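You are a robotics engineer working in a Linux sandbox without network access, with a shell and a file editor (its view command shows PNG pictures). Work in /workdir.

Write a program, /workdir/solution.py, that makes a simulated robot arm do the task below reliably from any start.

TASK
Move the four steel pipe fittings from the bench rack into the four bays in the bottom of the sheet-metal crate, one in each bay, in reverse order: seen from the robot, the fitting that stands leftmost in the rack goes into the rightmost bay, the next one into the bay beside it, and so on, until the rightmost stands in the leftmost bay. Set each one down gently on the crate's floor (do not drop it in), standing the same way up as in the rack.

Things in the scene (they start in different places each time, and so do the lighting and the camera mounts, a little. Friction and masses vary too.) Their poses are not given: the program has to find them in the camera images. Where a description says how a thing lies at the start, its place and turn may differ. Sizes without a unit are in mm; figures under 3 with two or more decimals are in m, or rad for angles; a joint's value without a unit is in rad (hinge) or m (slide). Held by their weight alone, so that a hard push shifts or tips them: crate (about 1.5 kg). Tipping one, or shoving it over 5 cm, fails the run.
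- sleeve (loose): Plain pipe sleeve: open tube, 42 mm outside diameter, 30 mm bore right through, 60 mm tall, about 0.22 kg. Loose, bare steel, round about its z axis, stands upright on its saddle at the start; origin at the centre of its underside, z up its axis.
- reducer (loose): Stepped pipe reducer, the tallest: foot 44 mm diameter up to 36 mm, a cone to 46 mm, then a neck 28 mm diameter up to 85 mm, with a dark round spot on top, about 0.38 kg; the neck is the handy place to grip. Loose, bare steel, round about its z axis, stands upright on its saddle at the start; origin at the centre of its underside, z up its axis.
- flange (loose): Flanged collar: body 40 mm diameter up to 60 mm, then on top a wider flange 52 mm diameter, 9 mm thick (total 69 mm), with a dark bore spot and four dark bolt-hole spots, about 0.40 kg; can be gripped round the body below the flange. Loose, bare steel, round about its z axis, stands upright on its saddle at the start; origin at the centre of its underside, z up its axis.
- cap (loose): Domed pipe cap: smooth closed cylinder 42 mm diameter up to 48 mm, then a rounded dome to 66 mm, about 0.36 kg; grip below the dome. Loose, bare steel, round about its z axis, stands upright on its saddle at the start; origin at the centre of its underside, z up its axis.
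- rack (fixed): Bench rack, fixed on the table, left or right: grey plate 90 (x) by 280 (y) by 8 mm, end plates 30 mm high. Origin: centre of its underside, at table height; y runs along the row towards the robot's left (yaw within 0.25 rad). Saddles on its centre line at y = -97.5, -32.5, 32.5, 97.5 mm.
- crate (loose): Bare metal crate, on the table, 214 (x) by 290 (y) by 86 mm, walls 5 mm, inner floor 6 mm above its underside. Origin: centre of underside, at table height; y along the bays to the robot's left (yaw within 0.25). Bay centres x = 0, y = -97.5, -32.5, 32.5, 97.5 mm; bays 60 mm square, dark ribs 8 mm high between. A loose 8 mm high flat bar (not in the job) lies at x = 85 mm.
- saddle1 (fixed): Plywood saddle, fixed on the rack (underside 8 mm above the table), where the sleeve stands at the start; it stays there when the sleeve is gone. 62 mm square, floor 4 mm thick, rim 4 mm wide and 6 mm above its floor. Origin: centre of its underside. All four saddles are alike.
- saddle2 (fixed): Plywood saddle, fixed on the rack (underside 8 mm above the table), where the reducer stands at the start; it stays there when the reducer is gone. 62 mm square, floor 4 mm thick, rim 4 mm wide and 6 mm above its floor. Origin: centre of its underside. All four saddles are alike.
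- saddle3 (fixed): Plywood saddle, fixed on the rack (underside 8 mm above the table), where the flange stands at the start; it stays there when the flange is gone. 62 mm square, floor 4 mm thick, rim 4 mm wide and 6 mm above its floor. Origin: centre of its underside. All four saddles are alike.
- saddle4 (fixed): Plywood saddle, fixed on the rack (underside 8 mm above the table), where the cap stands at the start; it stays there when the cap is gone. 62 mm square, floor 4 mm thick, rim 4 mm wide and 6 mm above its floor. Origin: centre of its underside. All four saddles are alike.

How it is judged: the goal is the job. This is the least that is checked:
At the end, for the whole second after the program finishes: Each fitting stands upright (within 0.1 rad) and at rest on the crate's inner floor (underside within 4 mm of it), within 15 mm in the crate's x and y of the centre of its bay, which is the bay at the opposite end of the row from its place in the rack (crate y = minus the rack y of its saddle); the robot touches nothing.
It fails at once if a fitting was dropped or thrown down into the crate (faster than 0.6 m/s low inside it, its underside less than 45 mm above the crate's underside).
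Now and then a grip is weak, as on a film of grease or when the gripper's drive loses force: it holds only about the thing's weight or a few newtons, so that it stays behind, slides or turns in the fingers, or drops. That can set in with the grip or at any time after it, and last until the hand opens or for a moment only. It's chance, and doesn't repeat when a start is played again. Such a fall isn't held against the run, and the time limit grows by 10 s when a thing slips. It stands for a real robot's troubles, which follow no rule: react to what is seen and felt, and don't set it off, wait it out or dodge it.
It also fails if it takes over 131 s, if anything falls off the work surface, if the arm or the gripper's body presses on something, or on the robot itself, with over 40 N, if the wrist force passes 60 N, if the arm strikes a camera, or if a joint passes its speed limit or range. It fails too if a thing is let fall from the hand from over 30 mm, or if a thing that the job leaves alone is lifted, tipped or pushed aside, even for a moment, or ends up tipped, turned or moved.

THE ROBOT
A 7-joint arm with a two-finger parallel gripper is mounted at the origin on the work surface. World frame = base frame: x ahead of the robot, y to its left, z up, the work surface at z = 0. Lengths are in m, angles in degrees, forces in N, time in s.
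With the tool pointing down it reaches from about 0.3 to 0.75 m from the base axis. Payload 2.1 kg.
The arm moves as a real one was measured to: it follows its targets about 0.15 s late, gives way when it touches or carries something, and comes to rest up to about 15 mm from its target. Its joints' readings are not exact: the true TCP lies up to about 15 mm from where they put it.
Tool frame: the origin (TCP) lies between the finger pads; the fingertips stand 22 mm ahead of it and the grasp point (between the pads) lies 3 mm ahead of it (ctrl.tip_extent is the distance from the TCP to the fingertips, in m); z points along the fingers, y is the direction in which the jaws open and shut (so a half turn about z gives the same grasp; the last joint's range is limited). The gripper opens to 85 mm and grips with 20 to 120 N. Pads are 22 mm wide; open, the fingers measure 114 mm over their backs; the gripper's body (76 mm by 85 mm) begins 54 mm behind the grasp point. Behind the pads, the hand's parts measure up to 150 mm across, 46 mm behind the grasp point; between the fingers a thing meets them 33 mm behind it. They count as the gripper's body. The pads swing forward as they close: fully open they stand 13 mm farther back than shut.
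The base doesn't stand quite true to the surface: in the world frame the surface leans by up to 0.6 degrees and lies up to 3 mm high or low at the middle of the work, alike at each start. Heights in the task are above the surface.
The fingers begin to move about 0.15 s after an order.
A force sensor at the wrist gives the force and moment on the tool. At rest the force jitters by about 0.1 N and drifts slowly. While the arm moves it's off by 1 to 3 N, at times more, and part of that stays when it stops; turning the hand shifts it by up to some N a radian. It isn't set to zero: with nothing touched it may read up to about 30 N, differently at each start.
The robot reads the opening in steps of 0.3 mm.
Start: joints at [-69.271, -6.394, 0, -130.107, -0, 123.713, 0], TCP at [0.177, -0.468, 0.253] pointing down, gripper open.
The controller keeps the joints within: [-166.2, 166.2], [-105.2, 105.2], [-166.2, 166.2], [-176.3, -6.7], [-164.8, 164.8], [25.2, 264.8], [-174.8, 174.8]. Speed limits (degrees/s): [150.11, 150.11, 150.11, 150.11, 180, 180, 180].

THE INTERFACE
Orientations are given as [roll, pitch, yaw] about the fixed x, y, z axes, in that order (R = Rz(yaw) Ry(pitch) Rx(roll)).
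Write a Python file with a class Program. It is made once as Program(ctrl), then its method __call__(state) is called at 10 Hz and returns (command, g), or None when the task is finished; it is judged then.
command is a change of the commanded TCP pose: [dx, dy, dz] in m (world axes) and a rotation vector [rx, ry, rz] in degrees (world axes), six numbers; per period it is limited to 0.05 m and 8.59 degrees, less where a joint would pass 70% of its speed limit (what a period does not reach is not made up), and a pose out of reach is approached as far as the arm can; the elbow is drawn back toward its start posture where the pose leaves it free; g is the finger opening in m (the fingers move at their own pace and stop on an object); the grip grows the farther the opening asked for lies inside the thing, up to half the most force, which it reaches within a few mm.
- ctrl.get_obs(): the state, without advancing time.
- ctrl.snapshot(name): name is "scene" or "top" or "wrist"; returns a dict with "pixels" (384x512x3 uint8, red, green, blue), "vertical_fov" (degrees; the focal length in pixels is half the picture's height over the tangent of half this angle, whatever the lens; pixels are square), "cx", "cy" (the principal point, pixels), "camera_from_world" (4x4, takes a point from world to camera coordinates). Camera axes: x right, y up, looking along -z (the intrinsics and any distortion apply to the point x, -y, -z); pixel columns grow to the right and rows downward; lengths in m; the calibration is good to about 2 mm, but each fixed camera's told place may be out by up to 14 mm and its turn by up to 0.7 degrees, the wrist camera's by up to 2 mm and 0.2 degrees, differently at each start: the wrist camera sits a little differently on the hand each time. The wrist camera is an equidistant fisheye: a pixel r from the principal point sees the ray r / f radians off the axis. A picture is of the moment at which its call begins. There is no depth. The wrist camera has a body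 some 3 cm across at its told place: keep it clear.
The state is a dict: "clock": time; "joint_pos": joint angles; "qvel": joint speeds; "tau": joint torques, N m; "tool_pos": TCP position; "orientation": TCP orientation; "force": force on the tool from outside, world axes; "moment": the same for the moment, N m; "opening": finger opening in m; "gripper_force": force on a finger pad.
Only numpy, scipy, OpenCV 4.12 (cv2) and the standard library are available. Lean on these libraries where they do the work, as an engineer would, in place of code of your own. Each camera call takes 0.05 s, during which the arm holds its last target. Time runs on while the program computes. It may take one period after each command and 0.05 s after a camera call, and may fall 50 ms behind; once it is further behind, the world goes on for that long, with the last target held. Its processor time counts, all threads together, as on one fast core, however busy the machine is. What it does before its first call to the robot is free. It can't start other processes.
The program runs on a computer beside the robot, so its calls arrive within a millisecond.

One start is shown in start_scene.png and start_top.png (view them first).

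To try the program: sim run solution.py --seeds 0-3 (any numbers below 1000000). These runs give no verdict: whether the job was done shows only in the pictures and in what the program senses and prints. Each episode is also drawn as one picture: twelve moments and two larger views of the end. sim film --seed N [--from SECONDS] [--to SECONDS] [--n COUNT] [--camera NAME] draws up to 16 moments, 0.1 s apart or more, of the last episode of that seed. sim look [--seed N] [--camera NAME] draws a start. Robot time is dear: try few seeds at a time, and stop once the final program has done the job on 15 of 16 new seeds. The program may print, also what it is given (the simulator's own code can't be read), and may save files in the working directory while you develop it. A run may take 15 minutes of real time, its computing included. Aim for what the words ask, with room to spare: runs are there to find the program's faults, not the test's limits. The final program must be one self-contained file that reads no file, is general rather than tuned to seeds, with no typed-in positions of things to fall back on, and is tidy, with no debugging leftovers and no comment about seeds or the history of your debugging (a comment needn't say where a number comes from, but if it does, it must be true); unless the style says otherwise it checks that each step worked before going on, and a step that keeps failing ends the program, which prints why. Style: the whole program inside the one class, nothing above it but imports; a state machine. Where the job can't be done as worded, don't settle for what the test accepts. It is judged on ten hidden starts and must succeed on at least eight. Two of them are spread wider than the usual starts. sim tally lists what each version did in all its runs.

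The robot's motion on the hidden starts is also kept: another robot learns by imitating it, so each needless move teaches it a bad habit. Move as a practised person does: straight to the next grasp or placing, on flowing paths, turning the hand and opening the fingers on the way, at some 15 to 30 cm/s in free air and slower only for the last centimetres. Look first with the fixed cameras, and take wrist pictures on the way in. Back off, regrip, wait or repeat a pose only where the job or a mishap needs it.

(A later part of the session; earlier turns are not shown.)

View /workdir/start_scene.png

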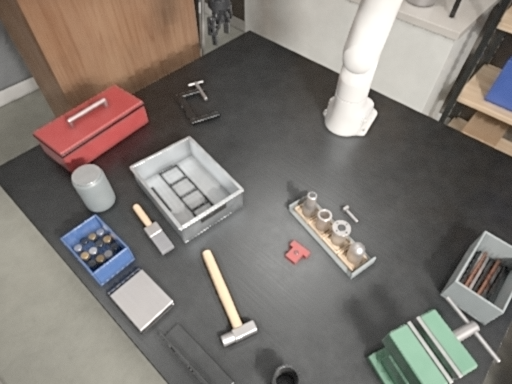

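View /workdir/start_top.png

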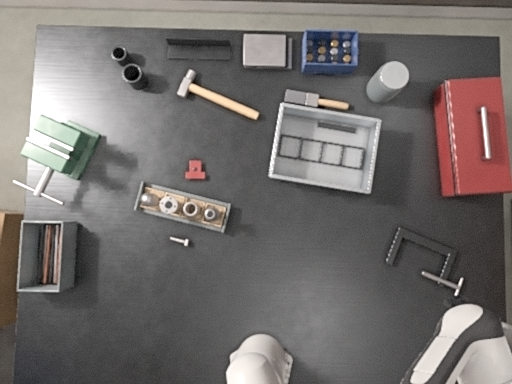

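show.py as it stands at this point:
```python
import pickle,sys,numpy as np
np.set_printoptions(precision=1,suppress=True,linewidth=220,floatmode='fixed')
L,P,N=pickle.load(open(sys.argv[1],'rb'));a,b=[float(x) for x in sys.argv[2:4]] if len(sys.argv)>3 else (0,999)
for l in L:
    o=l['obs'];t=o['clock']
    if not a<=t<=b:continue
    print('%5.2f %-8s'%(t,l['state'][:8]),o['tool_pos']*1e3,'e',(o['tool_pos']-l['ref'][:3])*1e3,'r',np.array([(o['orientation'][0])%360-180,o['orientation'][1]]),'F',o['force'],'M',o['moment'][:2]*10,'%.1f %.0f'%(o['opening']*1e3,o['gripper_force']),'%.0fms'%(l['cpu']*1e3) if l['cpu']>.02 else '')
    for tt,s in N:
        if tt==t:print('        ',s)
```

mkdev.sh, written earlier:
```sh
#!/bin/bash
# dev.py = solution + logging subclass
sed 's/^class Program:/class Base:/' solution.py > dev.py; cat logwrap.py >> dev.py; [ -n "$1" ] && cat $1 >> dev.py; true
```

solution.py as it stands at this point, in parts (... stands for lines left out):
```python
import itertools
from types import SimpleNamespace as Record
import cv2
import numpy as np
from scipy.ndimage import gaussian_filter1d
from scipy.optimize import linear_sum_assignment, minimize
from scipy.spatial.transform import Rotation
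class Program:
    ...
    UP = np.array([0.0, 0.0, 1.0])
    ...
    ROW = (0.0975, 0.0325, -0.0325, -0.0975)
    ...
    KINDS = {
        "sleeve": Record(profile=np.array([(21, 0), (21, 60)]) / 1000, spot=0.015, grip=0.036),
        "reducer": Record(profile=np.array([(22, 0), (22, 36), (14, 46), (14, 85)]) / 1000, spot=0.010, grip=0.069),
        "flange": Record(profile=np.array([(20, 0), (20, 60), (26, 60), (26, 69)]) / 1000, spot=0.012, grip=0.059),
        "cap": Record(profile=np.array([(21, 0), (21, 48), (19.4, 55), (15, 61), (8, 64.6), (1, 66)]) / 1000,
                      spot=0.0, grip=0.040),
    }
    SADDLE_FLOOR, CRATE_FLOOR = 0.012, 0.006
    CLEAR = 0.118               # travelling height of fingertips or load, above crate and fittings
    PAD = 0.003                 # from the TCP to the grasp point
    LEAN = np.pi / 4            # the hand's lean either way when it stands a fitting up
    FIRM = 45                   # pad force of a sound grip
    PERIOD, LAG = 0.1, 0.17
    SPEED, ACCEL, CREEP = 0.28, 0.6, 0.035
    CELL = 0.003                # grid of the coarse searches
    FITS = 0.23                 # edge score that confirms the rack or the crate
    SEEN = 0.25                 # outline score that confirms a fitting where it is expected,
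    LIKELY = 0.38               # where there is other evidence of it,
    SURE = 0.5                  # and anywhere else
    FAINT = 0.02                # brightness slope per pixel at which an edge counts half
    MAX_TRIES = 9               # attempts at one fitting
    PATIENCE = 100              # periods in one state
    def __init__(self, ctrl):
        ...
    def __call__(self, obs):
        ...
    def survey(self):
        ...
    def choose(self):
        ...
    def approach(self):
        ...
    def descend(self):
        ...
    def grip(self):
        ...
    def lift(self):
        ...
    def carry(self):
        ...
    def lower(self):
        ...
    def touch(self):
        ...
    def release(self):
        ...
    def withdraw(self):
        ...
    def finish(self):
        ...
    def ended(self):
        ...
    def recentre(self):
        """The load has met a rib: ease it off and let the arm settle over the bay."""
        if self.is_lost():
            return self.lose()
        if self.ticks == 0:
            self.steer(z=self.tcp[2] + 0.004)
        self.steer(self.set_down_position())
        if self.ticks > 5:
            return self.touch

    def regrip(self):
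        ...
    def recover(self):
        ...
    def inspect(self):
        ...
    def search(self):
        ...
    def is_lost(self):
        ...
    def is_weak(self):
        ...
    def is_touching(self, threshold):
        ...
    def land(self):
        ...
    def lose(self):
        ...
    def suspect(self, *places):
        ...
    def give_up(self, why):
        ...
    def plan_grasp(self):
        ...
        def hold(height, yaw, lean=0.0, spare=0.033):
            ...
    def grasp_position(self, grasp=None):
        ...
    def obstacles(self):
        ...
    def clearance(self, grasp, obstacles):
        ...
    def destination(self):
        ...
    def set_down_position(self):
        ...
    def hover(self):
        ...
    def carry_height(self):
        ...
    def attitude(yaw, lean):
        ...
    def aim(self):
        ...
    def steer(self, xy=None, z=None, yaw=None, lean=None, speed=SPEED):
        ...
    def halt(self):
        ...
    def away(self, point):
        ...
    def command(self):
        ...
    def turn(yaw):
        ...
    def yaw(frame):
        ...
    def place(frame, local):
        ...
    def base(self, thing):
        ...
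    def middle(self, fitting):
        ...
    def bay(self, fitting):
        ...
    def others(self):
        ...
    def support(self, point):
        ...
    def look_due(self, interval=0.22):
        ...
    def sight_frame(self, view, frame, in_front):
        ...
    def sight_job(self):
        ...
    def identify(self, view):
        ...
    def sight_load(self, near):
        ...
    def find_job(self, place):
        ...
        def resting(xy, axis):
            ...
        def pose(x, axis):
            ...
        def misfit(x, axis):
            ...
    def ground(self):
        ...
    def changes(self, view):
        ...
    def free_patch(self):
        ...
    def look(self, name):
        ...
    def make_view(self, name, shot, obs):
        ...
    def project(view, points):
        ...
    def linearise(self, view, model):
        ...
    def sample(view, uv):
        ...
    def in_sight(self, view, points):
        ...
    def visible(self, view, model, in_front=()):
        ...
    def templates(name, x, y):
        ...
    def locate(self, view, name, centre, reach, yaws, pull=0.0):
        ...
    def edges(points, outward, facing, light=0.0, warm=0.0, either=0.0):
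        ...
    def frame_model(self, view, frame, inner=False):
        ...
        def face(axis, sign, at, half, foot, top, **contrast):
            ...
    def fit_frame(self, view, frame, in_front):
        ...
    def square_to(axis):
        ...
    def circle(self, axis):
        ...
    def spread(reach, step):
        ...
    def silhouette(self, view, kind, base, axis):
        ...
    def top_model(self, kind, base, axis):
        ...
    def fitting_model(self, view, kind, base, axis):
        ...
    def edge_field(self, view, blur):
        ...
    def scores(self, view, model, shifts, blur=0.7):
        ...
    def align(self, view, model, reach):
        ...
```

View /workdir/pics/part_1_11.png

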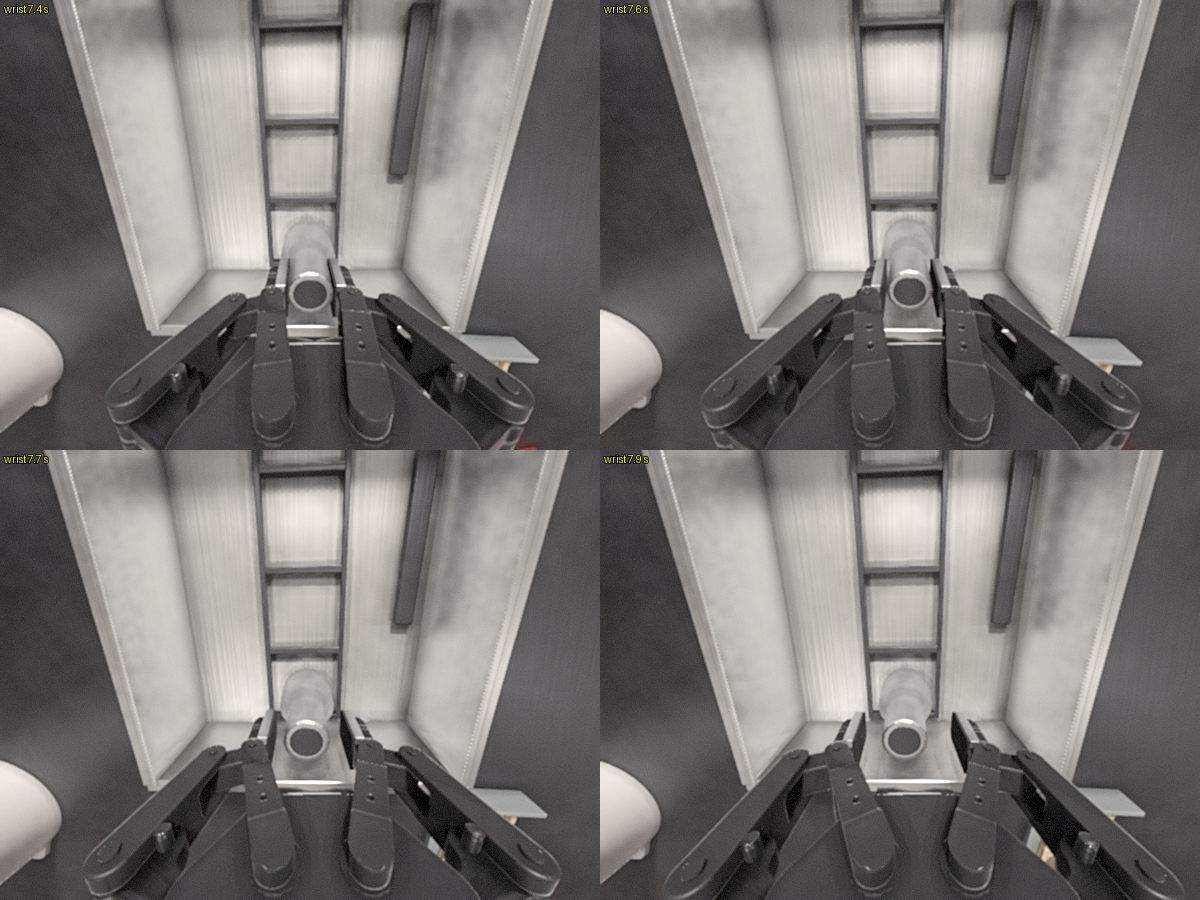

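```bash
cd /workdir && cat > t13.py <<'E'
import pickle,sys,numpy as np
from solution import *
np.set_printoptions(precision=1,suppress=True,linewidth=220,floatmode='fixed')
p=Program(None)
def freefit(v,kind,base,axis):
    def f(x):
        a=axis+p.square_to(axis)[:,:2]@x[3:]/0.06;a/=np.linalg.norm(a)
        m=p.visible(v,p.fitting_model(v,kind,base+x[:3],a))
        return -p.scores(v,m,np.zeros((1,3)))[0]
    rs=[]
    for dz in (-.01,-.005,0,.005):
        s=np.r_[0,0,dz,0,0];rs.append(minimize(f,s,method='Nelder-Mead',options=dict(initial_simplex=s+np.eye(6,5)*.002,maxfev=400)))
    r=min(rs,key=lambda r:r.fun);a=axis+p.square_to(axis)[:,:2]@r.x[3:]/0.06
    return base+r.x[:3],a/np.linalg.norm(a),-r.fun
for f,ts in (('data/run_219772_5943.pkl',(4,8.2)),('data/run_219690_3997.pkl',(19,25))):
  L,P,N=pickle.load(open(f,'rb'));print(f)
  for r in P:
    t=r['obs']['clock']
    if ts[0]<t<ts[1] and r['kind']=='reducer':
        v=p.make_view('wrist',r['shot'],r['obs'])
        if r['state'] in('carry','lower'):
            b,a,s=freefit(v,'reducer',v.tcp+v.hand@[0,0,.073],-v.hand[:,2]);print(t,'hand',(b-v.tcp)@v.hand*1e3,a@v.hand*100,'%.2f'%s)
        elif r['state']=='withdraw':
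            F=Record(**r['frame']);y=min((-.0975,-.0325,.0325,.0975),key=lambda y:np.linalg.norm((p.place(F,(0,y,0))-v.tcp)[:2]))
            b,a,s=freefit(v,'reducer',p.place(F,(0,y,.006)),p.UP);print(t,'crate',(b-F.pos)@F.R*1e3,b*1e3,a*100,'%.2f'%s, 'eye',(v.eye-v.tcp)@v.hand*1e3)
E
python3 t13.py
```

```text
data/run_219772_5943.pkl
4.0167 hand [ 1.2 -1.6 76.0] [  -1.4    0.6 -100.0] 0.72
4.6667 hand [ 0.3 -1.1 76.7] [   0.8   -0.1 -100.0] 0.74
5.0167 hand [ 0.2 -1.2 76.6] [   1.0    0.2 -100.0] 0.84
5.2667 hand [-0.2 -0.9 76.6] [   1.8   -0.2 -100.0] 0.73
5.5167 hand [ 0.7 -1.1 73.7] [  -2.7    0.3 -100.0] 0.81
5.7667 hand [ 0.6 -0.9 76.7] [   1.0   -0.3 -100.0] 0.75
8.1167 crate [   1.5 -101.8    5.9] [416.2  75.7   8.4] [  0.4   2.1 100.0] 0.69 eye [ -80.5    5.1 -120.5]
data/run_219690_3997.pkl
19.3667 hand [ 0.1 -0.4 72.2] [   1.2    0.3 -100.0] 0.62
20.0167 hand [ 2.2 -1.1 75.5] [   2.3    1.0 -100.0] 0.64
20.6667 hand [-0.0 -0.1 71.1] [   0.2    0.1 -100.0] 0.70
21.3167 hand [ 2.3 -0.7 76.2] [  3.2   0.5 -99.9] 0.71
21.5667 hand [ 2.6 -1.0 73.0] [  -0.1    1.0 -100.0] 0.72
21.8167 hand [ 1.4 -0.8 71.4] [  -0.9    0.8 -100.0] 0.74
22.0667 hand [ 1.9 -1.4 72.3] [  -0.5    1.5 -100.0] 0.76
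22.3167 hand [ 2.7 -1.2 72.5] [  -1.7    1.4 -100.0] 0.72
24.0667 crate [ 2.7 30.1  5.6] [535.4 277.4   9.4] [ 1.4 -4.3 99.9] 0.65 eye [ -80.5    5.1 -120.5]
```

```bash
cd /workdir && python3 - <<'E'
import cv2,numpy as np
im=cv2.imread('pics/part_1_11.png')
c=[im[y+190:y+345,x+250:x+370] for y in(0,450) for x in(0,600)]
cv2.imwrite('pics/z.png',cv2.resize(np.hstack(c),None,fx=4,fy=4,interpolation=cv2.INTER_CUBIC))
E
```

View /workdir/pics/z.png

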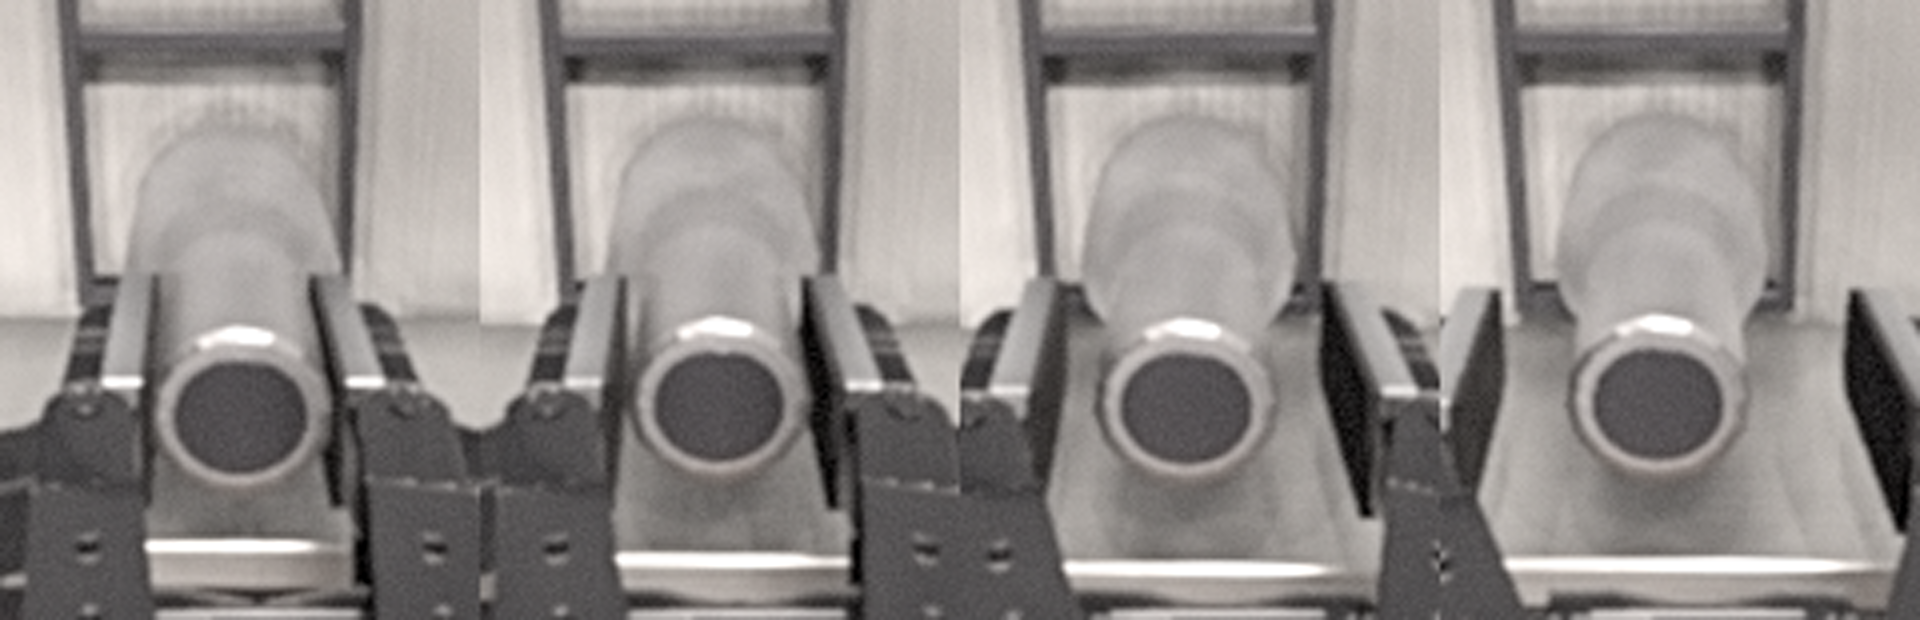

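```bash
cd /workdir && cat > t14.py <<'E'
import pickle,sys,glob,numpy as np
from solution import *
np.set_printoptions(precision=1,suppress=True,linewidth=220,floatmode='fixed')
p=Program(None);rows=[]
g=np.stack(np.meshgrid(np.arange(-7,7.1,.5),[-2,-1,0,1],np.arange(-6,12.1,1),indexing='ij'),-1).reshape(-1,3)/1e3
for f in sorted(glob.glob('data/run_219*.pkl')):
  L,P,N=pickle.load(open(f,'rb'));print(f);t0=0
  for i in range(2,len(L)):
    if L[i-1]['state']=='grip' and L[i]['state']=='lift':t0=L[i]['obs']['clock']
    if L[i-1]['state']!=L[i]['state']=='release':
      t1=L[i]['obs']['clock'];rs=[r for r in P if t0<r['obs']['clock']<t1];kind=rs[0]['kind'];h=p.KINDS[kind].grip+.003
      ms=[];mod=[]
      for r in rs:
        v=p.make_view('wrist',r['shot'],r['obs']);b=np.array([0,0,h])
        m=p.fitting_model(v,kind,v.tcp+v.hand@b,-v.hand[:,2]);s=p.scores(v,p.visible(v,m),g@v.hand.T);ms.append(b+g[s.argmax()])
        q=r['models'][-1]
        if kind!='cap': top=(q[-32:].mean(0)-v.tcp)@v.hand;mod.append(top+[0,0,p.KINDS[kind].profile[-1,1]])
      m=np.median(ms,0);mod=np.mean(mod,0) if mod else m*np.nan
      Fh=Record(**[r for r in rs if 'frame' in r][-1]['frame'])
      r=[r for r in P if r['obs']['clock']>t1][0];F=Record(**r['frame']);v=p.make_view('wrist',r['shot'],r['obs'])
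      y=min((-.0975,-.0325,.0325,.0975),key=lambda y:np.linalg.norm((p.place(F,(0,y,0))-v.tcp)[:2]));bay=p.place(F,(0,y,.006))
      o=L[i+1]['obs'];H=Rotation.from_euler('xyz',o['orientation'],degrees=True)
      done=np.array([float(x) for x in [n for t,n in N if t>t1 and n[:4]=='DONE'][0].split('[')[1][:-1].split()])
      a=(o['tool_pos']+H.apply(m*[1,0,1])-bay)@F.R*1e3;a2=(o['tool_pos']+H.apply(mod*[1,0,1])-bay)@F.R*1e3;c=(p.place(Fh,(0,y,.006))-bay)@F.R*1e3
      print('  %-8s'%kind,'seen-model',(m-mod)*1e3,'sd',np.std(ms,0)*1e3,'crate hi-lo',c,'pred seen',a,'pred model',a2,'done',done[:2]);rows.append(np.r_[(m-mod)*1e3,c,a,a2,done[:2],a[:2]-done[:2],a2[:2]-done[:2]])
rows=np.array(rows);rows=rows[~np.isnan(rows).any(1)];print(rows.mean(0));print(rows.std(0))
E
python3 t14.py
```

```text
data/run_219105_0272.pkl
  cap      seen-model [nan nan nan] sd [0.7 0.5 1.5] crate hi-lo [-0.1  3.0 -0.3] pred seen [-0.2  2.5  0.1] pred model [nan nan nan] done [1.7 1.4]
  flange   seen-model [ 1.2 -2.0  3.8] sd [0.4 0.0 0.5] crate hi-lo [-0.1  1.1 -0.2] pred seen [-2.1  0.2 -2.4] pred model [-2.0  1.4  1.5] done [1.4 2.7]
  reducer  seen-model [ 1.6 -2.0  3.0] sd [0.7 0.5 0.9] crate hi-lo [ 0.1 -1.9  0.2] pred seen [-0.6 -5.5 -1.9] pred model [-0.6 -3.9  1.0] done [ 1.5 -3.4]
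  sleeve   seen-model [ 1.8 -2.0  4.5] sd [0.5 0.0 0.7] crate hi-lo [ 0.3  0.1 -0.1] pred seen [-1.4 -3.3 -3.5] pred model [-1.3 -1.4  1.0] done [ 1.2 -0.7]
data/run_219105_3868.pkl
  cap      seen-model [nan nan nan] sd [0.3 0.0 0.3] crate hi-lo [-0.4 -5.0 -0.0] pred seen [-1.7 -5.9 -0.6] pred model [nan nan nan] done [-0.7 -6.0]
  reducer  seen-model [ 1.6 -1.0  3.4] sd [0.4 0.0 0.5] crate hi-lo [-1.0  0.1  0.1] pred seen [-3.4 -1.2 -1.4] pred model [-3.3  0.4  2.0] done [-1.6  0.5]
  flange   seen-model [ 1.1 -1.0  3.7] sd [0.7 0.0 0.7] crate hi-lo [-0.4 -1.3  0.1] pred seen [-2.7 -3.5 -2.1] pred model [-2.6 -2.4  1.5] done [-0.6 -1.9]
  sleeve   seen-model [ 1.5 -1.0  6.1] sd [1.5 0.5 2.4] crate hi-lo [-0.1 -0.4 -0.1] pred seen [-1.6 -3.4 -4.7] pred model [-1.5 -1.8  1.4] done [ 0.2 -1.4]
data/run_219113_6966.pkl
  cap      seen-model [nan nan nan] sd [0.9 0.5 1.9] crate hi-lo [-0.3  2.2  0.1] pred seen [-0.5  1.8  0.6] pred model [nan nan nan] done [0.1 1.0]
  flange   seen-model [ 0.9 -0.5  4.0] sd [0.2 0.5 0.5] crate hi-lo [-0.4 -2.1  0.0] pred seen [-2.4 -1.2 -1.7] pred model [-2.3 -0.4  2.3] done [-0.5  0.9]
  reducer  seen-model [ 1.1 -0.0  2.7] sd [0.8 0.5 1.1] crate hi-lo [-0.2 -2.4  0.8] pred seen [-2.7 -2.9 -1.3] pred model [-2.6 -1.8  1.4] done [-1.9 -0.7]
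  sleeve   seen-model [ 2.2 -1.0  5.7] sd [0.3 0.0 0.6] crate hi-lo [ 0.3 -0.6  0.6] pred seen [ 0.1 -3.5 -4.2] pred model [ 0.2 -1.2  1.6] done [ 1.8 -0.4]
data/run_219181_5943.pkl
  reducer  seen-model [ 4.0 -1.0  5.3] sd [0.6 0.0 0.6] crate hi-lo [ 0.0 -1.3 -1.5] pred seen [-3.3 -5.5  5.2] pred model [-3.2 -1.5 10.5] done [-0.8 -1.2]
  flange   seen-model [ 1.7 -1.0  3.3] sd [0.4 0.0 0.5] crate hi-lo [ 0.4 -0.4 -1.8] pred seen [-2.7 -2.7 -1.9] pred model [-2.6 -1.1  1.3] done [-0.2 -0.7]
  sleeve   seen-model [ 1.9 -1.0  2.9] sd [0.7 0.0 0.8] crate hi-lo [ 0.7 -0.5 -4.0] pred seen [ 0.7 -3.4 -5.5] pred model [ 0.7 -1.5 -2.5] done [ 3.6 -1.1]
  cap      seen-model [nan nan nan] sd [0.2 0.0 0.7] crate hi-lo [ 0.7 -0.9 -3.3] pred seen [ 0.8 -1.5 -3.9] pred model [nan nan nan] done [ 3.1 -0.4]
data/run_219251_2027.pkl
  sleeve   seen-model [ 2.7 -1.0  6.5] sd [1.7 0.3 2.6] crate hi-lo [-0.4 -0.7 -0.1] pred seen [-1.0 -3.3 -5.9] pred model [-0.9 -0.7  0.6] done [-0.4 -0.3]
  reducer  seen-model [0.9 0.0 2.3] sd [0.4 0.0 0.6] crate hi-lo [-0.6  1.9 -0.2] pred seen [-1.1 -0.4 -1.2] pred model [-1.0  0.6  1.2] done [0.2 1.0]
  cap      seen-model [nan nan nan] sd [0.5 0.5 1.1] crate hi-lo [-0.2 -1.2 -0.3] pred seen [-1.7 -2.8 -3.8] pred model [nan nan nan] done [1.0 3.5]
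  flange   seen-model [1.1 0.0 3.0] sd [0.5 0.0 0.5] crate hi-lo [-0.1 -1.2  0.1] pred seen [-2.3 -3.5 -2.3] pred model [-2.2 -2.4  0.7] done [-0.9 -2.9]
data/run_219298_6827.pkl
  reducer  seen-model [2.4 1.0 3.1] sd [0.5 0.0 0.5] crate hi-lo [ 0.4 -2.3 -2.1] pred seen [-1.2 -5.2 -2.5] pred model [-1.1 -2.8  0.6] done [-1.4 -3.8]
  cap      seen-model [nan nan nan] sd [0.5 0.0 0.7] crate hi-lo [ 3.2 -0.9 -1.5] pred seen [ 2.1 -3.5 -1.9] pred model [nan nan nan] done [ 1.5 -2.6]
  sleeve   seen-model [2.4 1.0 3.7] sd [0.8 0.3 1.8] crate hi-lo [ 0.7 -1.0 -5.4] pred seen [ 0.1 -4.1 -8.9] pred model [ 0.1 -1.7 -5.1] done [-0.3 -0.0]
  flange   seen-model [-1.0  1.0  0.8] sd [0.4 0.0 0.4] crate hi-lo [ 1.0  0.2 -2.7] pred seen [ 0.5 -0.9 -3.5] pred model [ 0.5 -1.8 -2.7] done [-0.0  0.3]
data/run_219690_3997.pkl
  cap      seen-model [nan nan nan] sd [1.0 0.3 1.6] crate hi-lo [ 0.3  2.1 -0.1] pred seen [ 2.1 -2.5 -3.9] pred model [nan nan nan] done [ 3.3 -0.9]
  flange   seen-model [ 2.5 -0.0  5.1] sd [0.5 0.0 0.5] crate hi-lo [0.9 0.9 0.1] pred seen [ 2.0 -3.5 -1.9] pred model [ 2.0 -1.0  3.2] done [ 2.5 -1.8]
  reducer  seen-model [1.2 0.0 2.4] sd [0.8 0.0 1.0] crate hi-lo [ 1.1 -2.0  0.2] pred seen [ 2.6 -5.9 -0.6] pred model [ 2.6 -4.7  1.8] done [ 3.6 -5.3]
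  sleeve   seen-model [ 2.8 -0.0  3.7] sd [1.2 0.3 2.7] crate hi-lo [0.6 0.4 0.2] pred seen [ 2.6 -4.9 -2.3] pred model [ 2.6 -2.0  1.3] done [ 3.8 -3.6]
data/run_219771_6853.pkl
  flange   seen-model [ 1.5 -1.0  2.9] sd [0.4 0.0 0.5] crate hi-lo [-0.9 -1.2 -1.5] pred seen [-0.6 -2.2 -1.5] pred model [-0.5 -0.6  1.4] done [ 2.3 -0.5]
  cap      seen-model [nan nan nan] sd [0.6 0.0 0.9] crate hi-lo [-0.5 -2.0 -2.0] pred seen [ 0.4 -1.1 -4.4] pred model [nan nan nan] done [2.4 1.5]
  sleeve   seen-model [ 1.9 -1.0  3.6] sd [0.4 0.0 0.5] crate hi-lo [-0.1 -0.6 -2.2] pred seen [ 0.8 -2.8 -5.0] pred model [ 0.9 -0.9 -1.4] done [ 3.0 -0.2]
  reducer  seen-model [ 1.5 -1.0  1.8] sd [0.8 0.0 0.8] crate hi-lo [-0.2 -0.4 -1.0] pred seen [ 0.1 -2.1 -1.4] pred model [ 0.1 -0.6  0.4] done [ 1.6 -1.1]
data/run_219772_5943.pkl
  reducer  seen-model [ 4.4 -1.0  6.2] sd [0.4 0.0 0.4] crate hi-lo [ 0.4 -2.2 -1.5] pred seen [ 1.6 -5.4  2.9] pred model [ 1.9 -1.0  9.1] done [ 1.8 -2.4]
  flange   seen-model [ 2.0 -1.0  4.2] sd [0.3 0.0 0.5] crate hi-lo [ 0.6 -0.7 -2.4] pred seen [ 1.9 -3.0 -3.4] pred model [ 2.0 -1.0  0.8] done [ 4.2 -1.0]
  sleeve   seen-model [ 2.1 -1.0  3.0] sd [0.3 0.0 0.4] crate hi-lo [ 0.6 -0.6 -3.9] pred seen [ 2.4 -4.0 -5.5] pred model [ 2.4 -1.8 -2.5] done [ 5.0 -1.5]
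  cap      seen-model [nan nan nan] sd [0.5 0.3 1.0] crate hi-lo [ 0.9 -0.3 -3.7] pred seen [ 2.8 -0.1 -4.4] pred model [nan nan nan] done [3.7 5.7]
[ 1.8 -0.6  3.7  0.1 -0.7 -1.1 -0.5 -3.2 -2.5 -0.4 -1.4  1.2  1.1 -1.1 -1.6 -2.1 -1.5 -0.3]
[1.0 0.8 1.4 0.6 1.1 1.6 1.8 1.6 2.6 1.8 1.2 3.0 1.9 1.7 1.0 0.9 1.0 0.9]
```

```bash
cd /workdir && python3 - <<'E'
s=open('solution.py').read()
a='''        """The load has met a rib: ease it off and let the arm settle over the bay."""
        if self.is_lost():
            return self.lose()
        if self.ticks == 0:
            self.steer(z=self.tcp[2] + 0.004)
        self.steer(self.set_down_position())
        if self.ticks > 5:
'''
b='''        """The load has met a rib: ease it off, look again from close by and settle over the bay."""
        if self.is_lost():
            return self.lose()
        if self.ticks == 0:
            self.steer(z=self.tcp[2] + 0.006)
        if self.ticks == 2:
            self.sight_load(True)
        self.steer(self.set_down_position())
        if self.ticks > 6:
'''
assert a in s
open('solution.py','w').write(s.replace(a,b))
E
cat > /tmp/ex.py <<'E'

Dev=Program
class Program(Dev):
    def __call__(s,obs):
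        r=super().__call__(obs)
        if obs['clock']>9.3 and r is not None:
            s.save(); return None
        return r
E
./mkdev.sh /tmp/ex.py && sim run dev.py --seeds 11 | tee /tmp/out.txt;  python3 show.py $(grep -o '/workdir/data/run_[0-9_]*.pkl' /tmp/out.txt) 5.7 9.3;  python3 show.py data/run_219772_5943.pkl 14.2 15
```

```text
seed 11: ran (10.72 s, 0.07 s of it while the program computed)
  peaks (forces smoothed over 0.04 s; joint_speed as a share of its limit): {'wrist_N': 12.85, 'joint_speed': 0.3}
  printed:
    log /workdir/data/run_220116_5943.pkl
seed 11 drawn, picture: /workdir/pics/film_44_11.png
1 run
 5.72 lower    [407.7  72.7 161.1] e [-8.5 -3.8 46.4] r [-1.6 -1.2] F [-5.3  1.7 -5.1] M [ 0.4 -0.7] 26.4 59 92ms
         fit crate [432.1 174.1   0.2] [-0.4 -0.1 -9.8] 0.59
         load reducer  0.70/0.70@[ 2. -1.  3.]
 5.87 lower    [407.5  74.6 140.4] e [-9.3 -1.4 40.3] r [-1.5 -0.6] F [-4.2  1.6 -5.8] M [-0.3 -0.5] 26.4 59 
 5.97 lower    [409.4  75.7 127.2] e [-7.5  0.2 35.6] r [-1.5 -0.4] F [-4.3  2.4 -6.1] M [ 0.2 -1.2] 26.4 59 
 6.07 touch    [411.7  75.9 112.9] e [-5.2  0.3 24.8] r [-1.5 -0.3] F [-4.0  2.6 -5.2] M [-0.1 -1.6] 26.4 59 
 6.17 touch    [412.8  75.3  98.9] e [-4.2 -0.2 14.2] r [-1.6 -0.2] F [-3.9  2.3 -6.6] M [-0.2 -1.5] 26.4 59 
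 6.27 recentre [413.3  74.9  88.9] e [-3.7 -0.6  2.1] r [-1.7 -0.1] F [-10.1   6.2  22.9] M [11.6 16.9] 26.4 63 
 6.37 recentre [417.0  75.7  89.6] e [ 0.1  0.2 -3.1] r [-1.3 -0.1] F [-3.4  2.5 -5.2] M [ 0.1 -2.3] 26.4 59 
 6.47 recentre [417.1  75.9  89.3] e [ 0.6 -0.3 -5.7] r [-1.3 -0.1] F [-4.5  2.5 -3.7] M [-0.8 -0.1] 26.4 60 93ms
         fit crate [431.3 176.2   0.6] [-0.4 -0.1 -9.6] 0.58
         load reducer  0.63/0.63@[ 2. -1.  3.]
 6.62 recentre [418.1  76.1  89.9] e [ 2.1 -0.8 -5.1] r [-1.2 -0.1] F [-4.2  2.8 -6.0] M [-0.3 -1.1] 26.4 59 
 6.72 recentre [418.5  76.4  90.1] e [ 2.5 -0.5 -4.8] r [-1.1 -0.1] F [-4.0  2.4 -6.3] M [-0.4 -1.1] 26.4 59 
 6.82 recentre [418.5  76.9  90.2] e [ 2.5  0.0 -4.7] r [-1.1 -0.1] F [-4.3  2.9 -6.5] M [-0.2 -0.9] 26.4 59 
 6.92 recentre [418.5  77.4  90.5] e [ 2.6  0.5 -4.5] r [-1.1 -0.1] F [-3.9  2.5 -6.2] M [ 0.0 -0.9] 26.4 59 
 7.02 touch    [418.9  77.5  91.2] e [ 3.0  0.6 -0.3] r [-1.0 -0.1] F [-4.5  2.4 -6.1] M [-0.2 -1.0] 26.4 59 
 7.12 touch    [419.5  77.3  92.1] e [3.6 0.4 4.2] r [-0.8 -0.1] F [-4.1  2.5 -6.1] M [-0.2 -1.1] 26.4 59 
 7.22 touch    [419.7  77.3  92.4] e [3.7 0.4 8.0] r [-0.8 -0.1] F [-4.2  2.5 -6.2] M [-0.2 -1.0] 26.4 59 
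 7.32 touch    [418.8  77.1  91.8] e [ 2.8  0.2 10.9] r [-0.9 -0.1] F [-4.2  2.2 -5.8] M [-0.1 -1.5] 26.4 59 
 7.42 touch    [416.5  76.7  90.4] e [ 0.5 -0.2 12.9] r [-1.1 -0.2] F [-4.3  2.3 -6.0] M [-0.1 -1.1] 26.4 59 
 7.52 release  [414.7  76.6  88.9] e [-1.2 -0.3  9.9] r [-1.3 -0.2] F [-4.3  2.4 -0.5] M [-1.1  0.4] 26.4 60 
 7.62 release  [414.8  76.7  88.7] e [-1.2 -0.2  6.4] r [-1.3 -0.2] F [-4.7  2.7  1.8] M [-0.4  2.4] 26.4 60 
 7.72 release  [414.7  76.7  88.4] e [-1.3 -0.2  4.5] r [-1.3 -0.3] F [-4.0  2.7 -2.4] M [ 0.0 -0.9] 32.5 0 
 7.82 withdraw [414.4  76.6  87.9] e [-1.5 -0.3  1.5] r [-1.4 -0.3] F [-4.0  2.2 -2.9] M [-0.0 -0.8] 47.5 0 
 7.92 withdraw [414.4  76.5  87.9] e [-1.5 -0.4 -5.7] r [-1.4 -0.3] F [-3.8  2.3 -2.8] M [ 0.0 -1.1] 60.7 0 
 8.02 withdraw [414.4  76.5  87.9] e [ -1.5  -0.4 -17.8] r [-1.4 -0.3] F [-4.1  2.4 -3.0] M [ 0.0 -0.8] 61.0 0 
 8.12 withdraw [415.4  76.7  88.8] e [ -0.6  -0.2 -31.9] r [-1.2 -0.2] F [-4.3  2.1 -3.4] M [-0.1 -0.6] 61.0 0 
 8.22 approach [419.6  77.3  94.3] e [  2.3   2.9 -38.6] r [-0.5 -0.0] F [-4.2  2.3 -3.0] M [ 0.0 -0.8] 61.0 0 98ms
         fit crate [432.2 176.4   1.9] [-0.3 -0.5 -9.7] 0.50
         align reducer crate withdraw [0.  1.3 0. ] 0.58 122
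         DONE reducer [-0.2  1.3  0. ]
 8.37 approach [425.1  77.3 111.8] e [  3.7  10.5 -28.4] r [ 0.5 -0.0] F [-4.1  1.9 -2.3] M [ 0.3 -0.9] 61.0 0 
 8.47 approach [425.1  75.7 123.7] e [ -3.1  21.6 -18.9] r [ 0.7 -0.2] F [-3.8  3.3 -2.9] M [ 0.6 -0.3] 61.0 0 
 8.57 approach [425.1  70.8 134.4] e [-12.6  34.4  -8.2] r [ 0.9 -0.3] F [-4.1  2.4 -2.6] M [ 0.7 -0.1] 61.0 0 
 8.67 approach [426.9  61.6 141.9] e [-23.0  48.1  -0.8] r [ 1.1 -0.2] F [-4.4  3.2 -1.5] M [0.7 0.2] 61.0 0 
 8.77 approach [431.6  47.5 145.4] e [-31.0  57.6   2.6] r [1.3 0.0] F [-5.0  3.9 -2.5] M [0.9 0.2] 61.0 0 
 8.87 approach [439.6  27.0 147.5] e [-35.7  60.7   4.7] r [1.5 0.3] F [-3.6  2.8 -1.8] M [0.6 0.2] 66.8 0 
 8.97 approach [451.0   2.2 148.8] e [-37.0  59.5   5.9] r [1.8 0.4] F [-4.9  2.3 -3.4] M [0.0 0.0] 80.3 0 
 9.07 approach [463.9 -22.9 148.6] e [-36.8  58.1   5.6] r [1.9 0.4] F [-4.9  1.9 -1.9] M [-0.1 -0.1] 85.1 0 
 9.17 approach [477.0 -46.7 147.0] e [-36.3  57.9   4.1] r [1.9 0.3] F [-4.0  1.4 -2.8] M [-0.1 -0.2] 85.1 0 
 9.27 approach [490.1 -70.1 145.2] e [-35.9  58.2   2.2] r [2.0 0.0] F [-4.8  1.7 -3.2] M [ 0.2 -0.2] 85.1 0 
14.22 touch    [426.9 142.5  88.0] e [-3.8 -0.9 11.6] r [-1.9 -0.4] F [-4.3  2.3 -8.0] M [-0.1 -1.7] 49.8 63 
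14.32 touch    [427.4 142.1  80.3] e [-3.4 -1.3  7.4] r [-1.9 -0.3] F [-3.9  2.2 -8.4] M [-0.3 -1.6] 49.8 63 
14.42 touch    [427.8 142.2  76.4] e [-2.9 -1.2  7.0] r [-1.8 -0.3] F [-4.3  2.5 -7.5] M [-0.2 -1.4] 49.8 63 
14.52 touch    [428.4 142.7  74.7] e [-2.3 -0.7  8.8] r [-1.7 -0.3] F [-4.0  2.2 -7.2] M [-0.0 -1.5] 49.8 63 
14.62 touch    [429.1 143.2  73.2] e [-1.7 -0.3 10.8] r [-1.6 -0.3] F [-3.8  2.8 -6.9] M [-0.0 -1.5] 49.8 63 
14.72 release  [430.4 143.6  72.9] e [-0.3  0.2  7.7] r [-1.4 -0.3] F [-5.5  2.9  1.0] M [-0.0  2.6] 49.8 64 
14.82 release  [431.7 143.8  72.8] e [0.9 0.4 4.9] r [-1.2 -0.2] F [-5.3  2.7  1.8] M [-0.3  2.2] 49.8 64 
14.92 release  [431.9 143.7  72.3] e [1.1 0.3 4.4] r [-1.2 -0.3] F [-4.0  2.6 -2.5] M [ 0.0 -0.7] 55.6 0
```

```bash
cd /workdir && sim film --seed 11 --from 7.5 --to 8.0 --n 4 --camera wrist; python3 - <<'E'
import cv2,numpy as np,glob,os
im=cv2.imread(max(glob.glob('pics/part_*_11.png'),key=os.path.getmtime))
c=[im[y+190:y+345,x+250:x+370] for y in(0,450) for x in(0,600)]
cv2.imwrite('pics/z.png',cv2.resize(np.hstack(c),None,fx=4,fy=4,interpolation=cv2.INTER_CUBIC))
E
```

View /workdir/pics/z.png

```text
picture: /workdir/pics/part_2_11.png
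```

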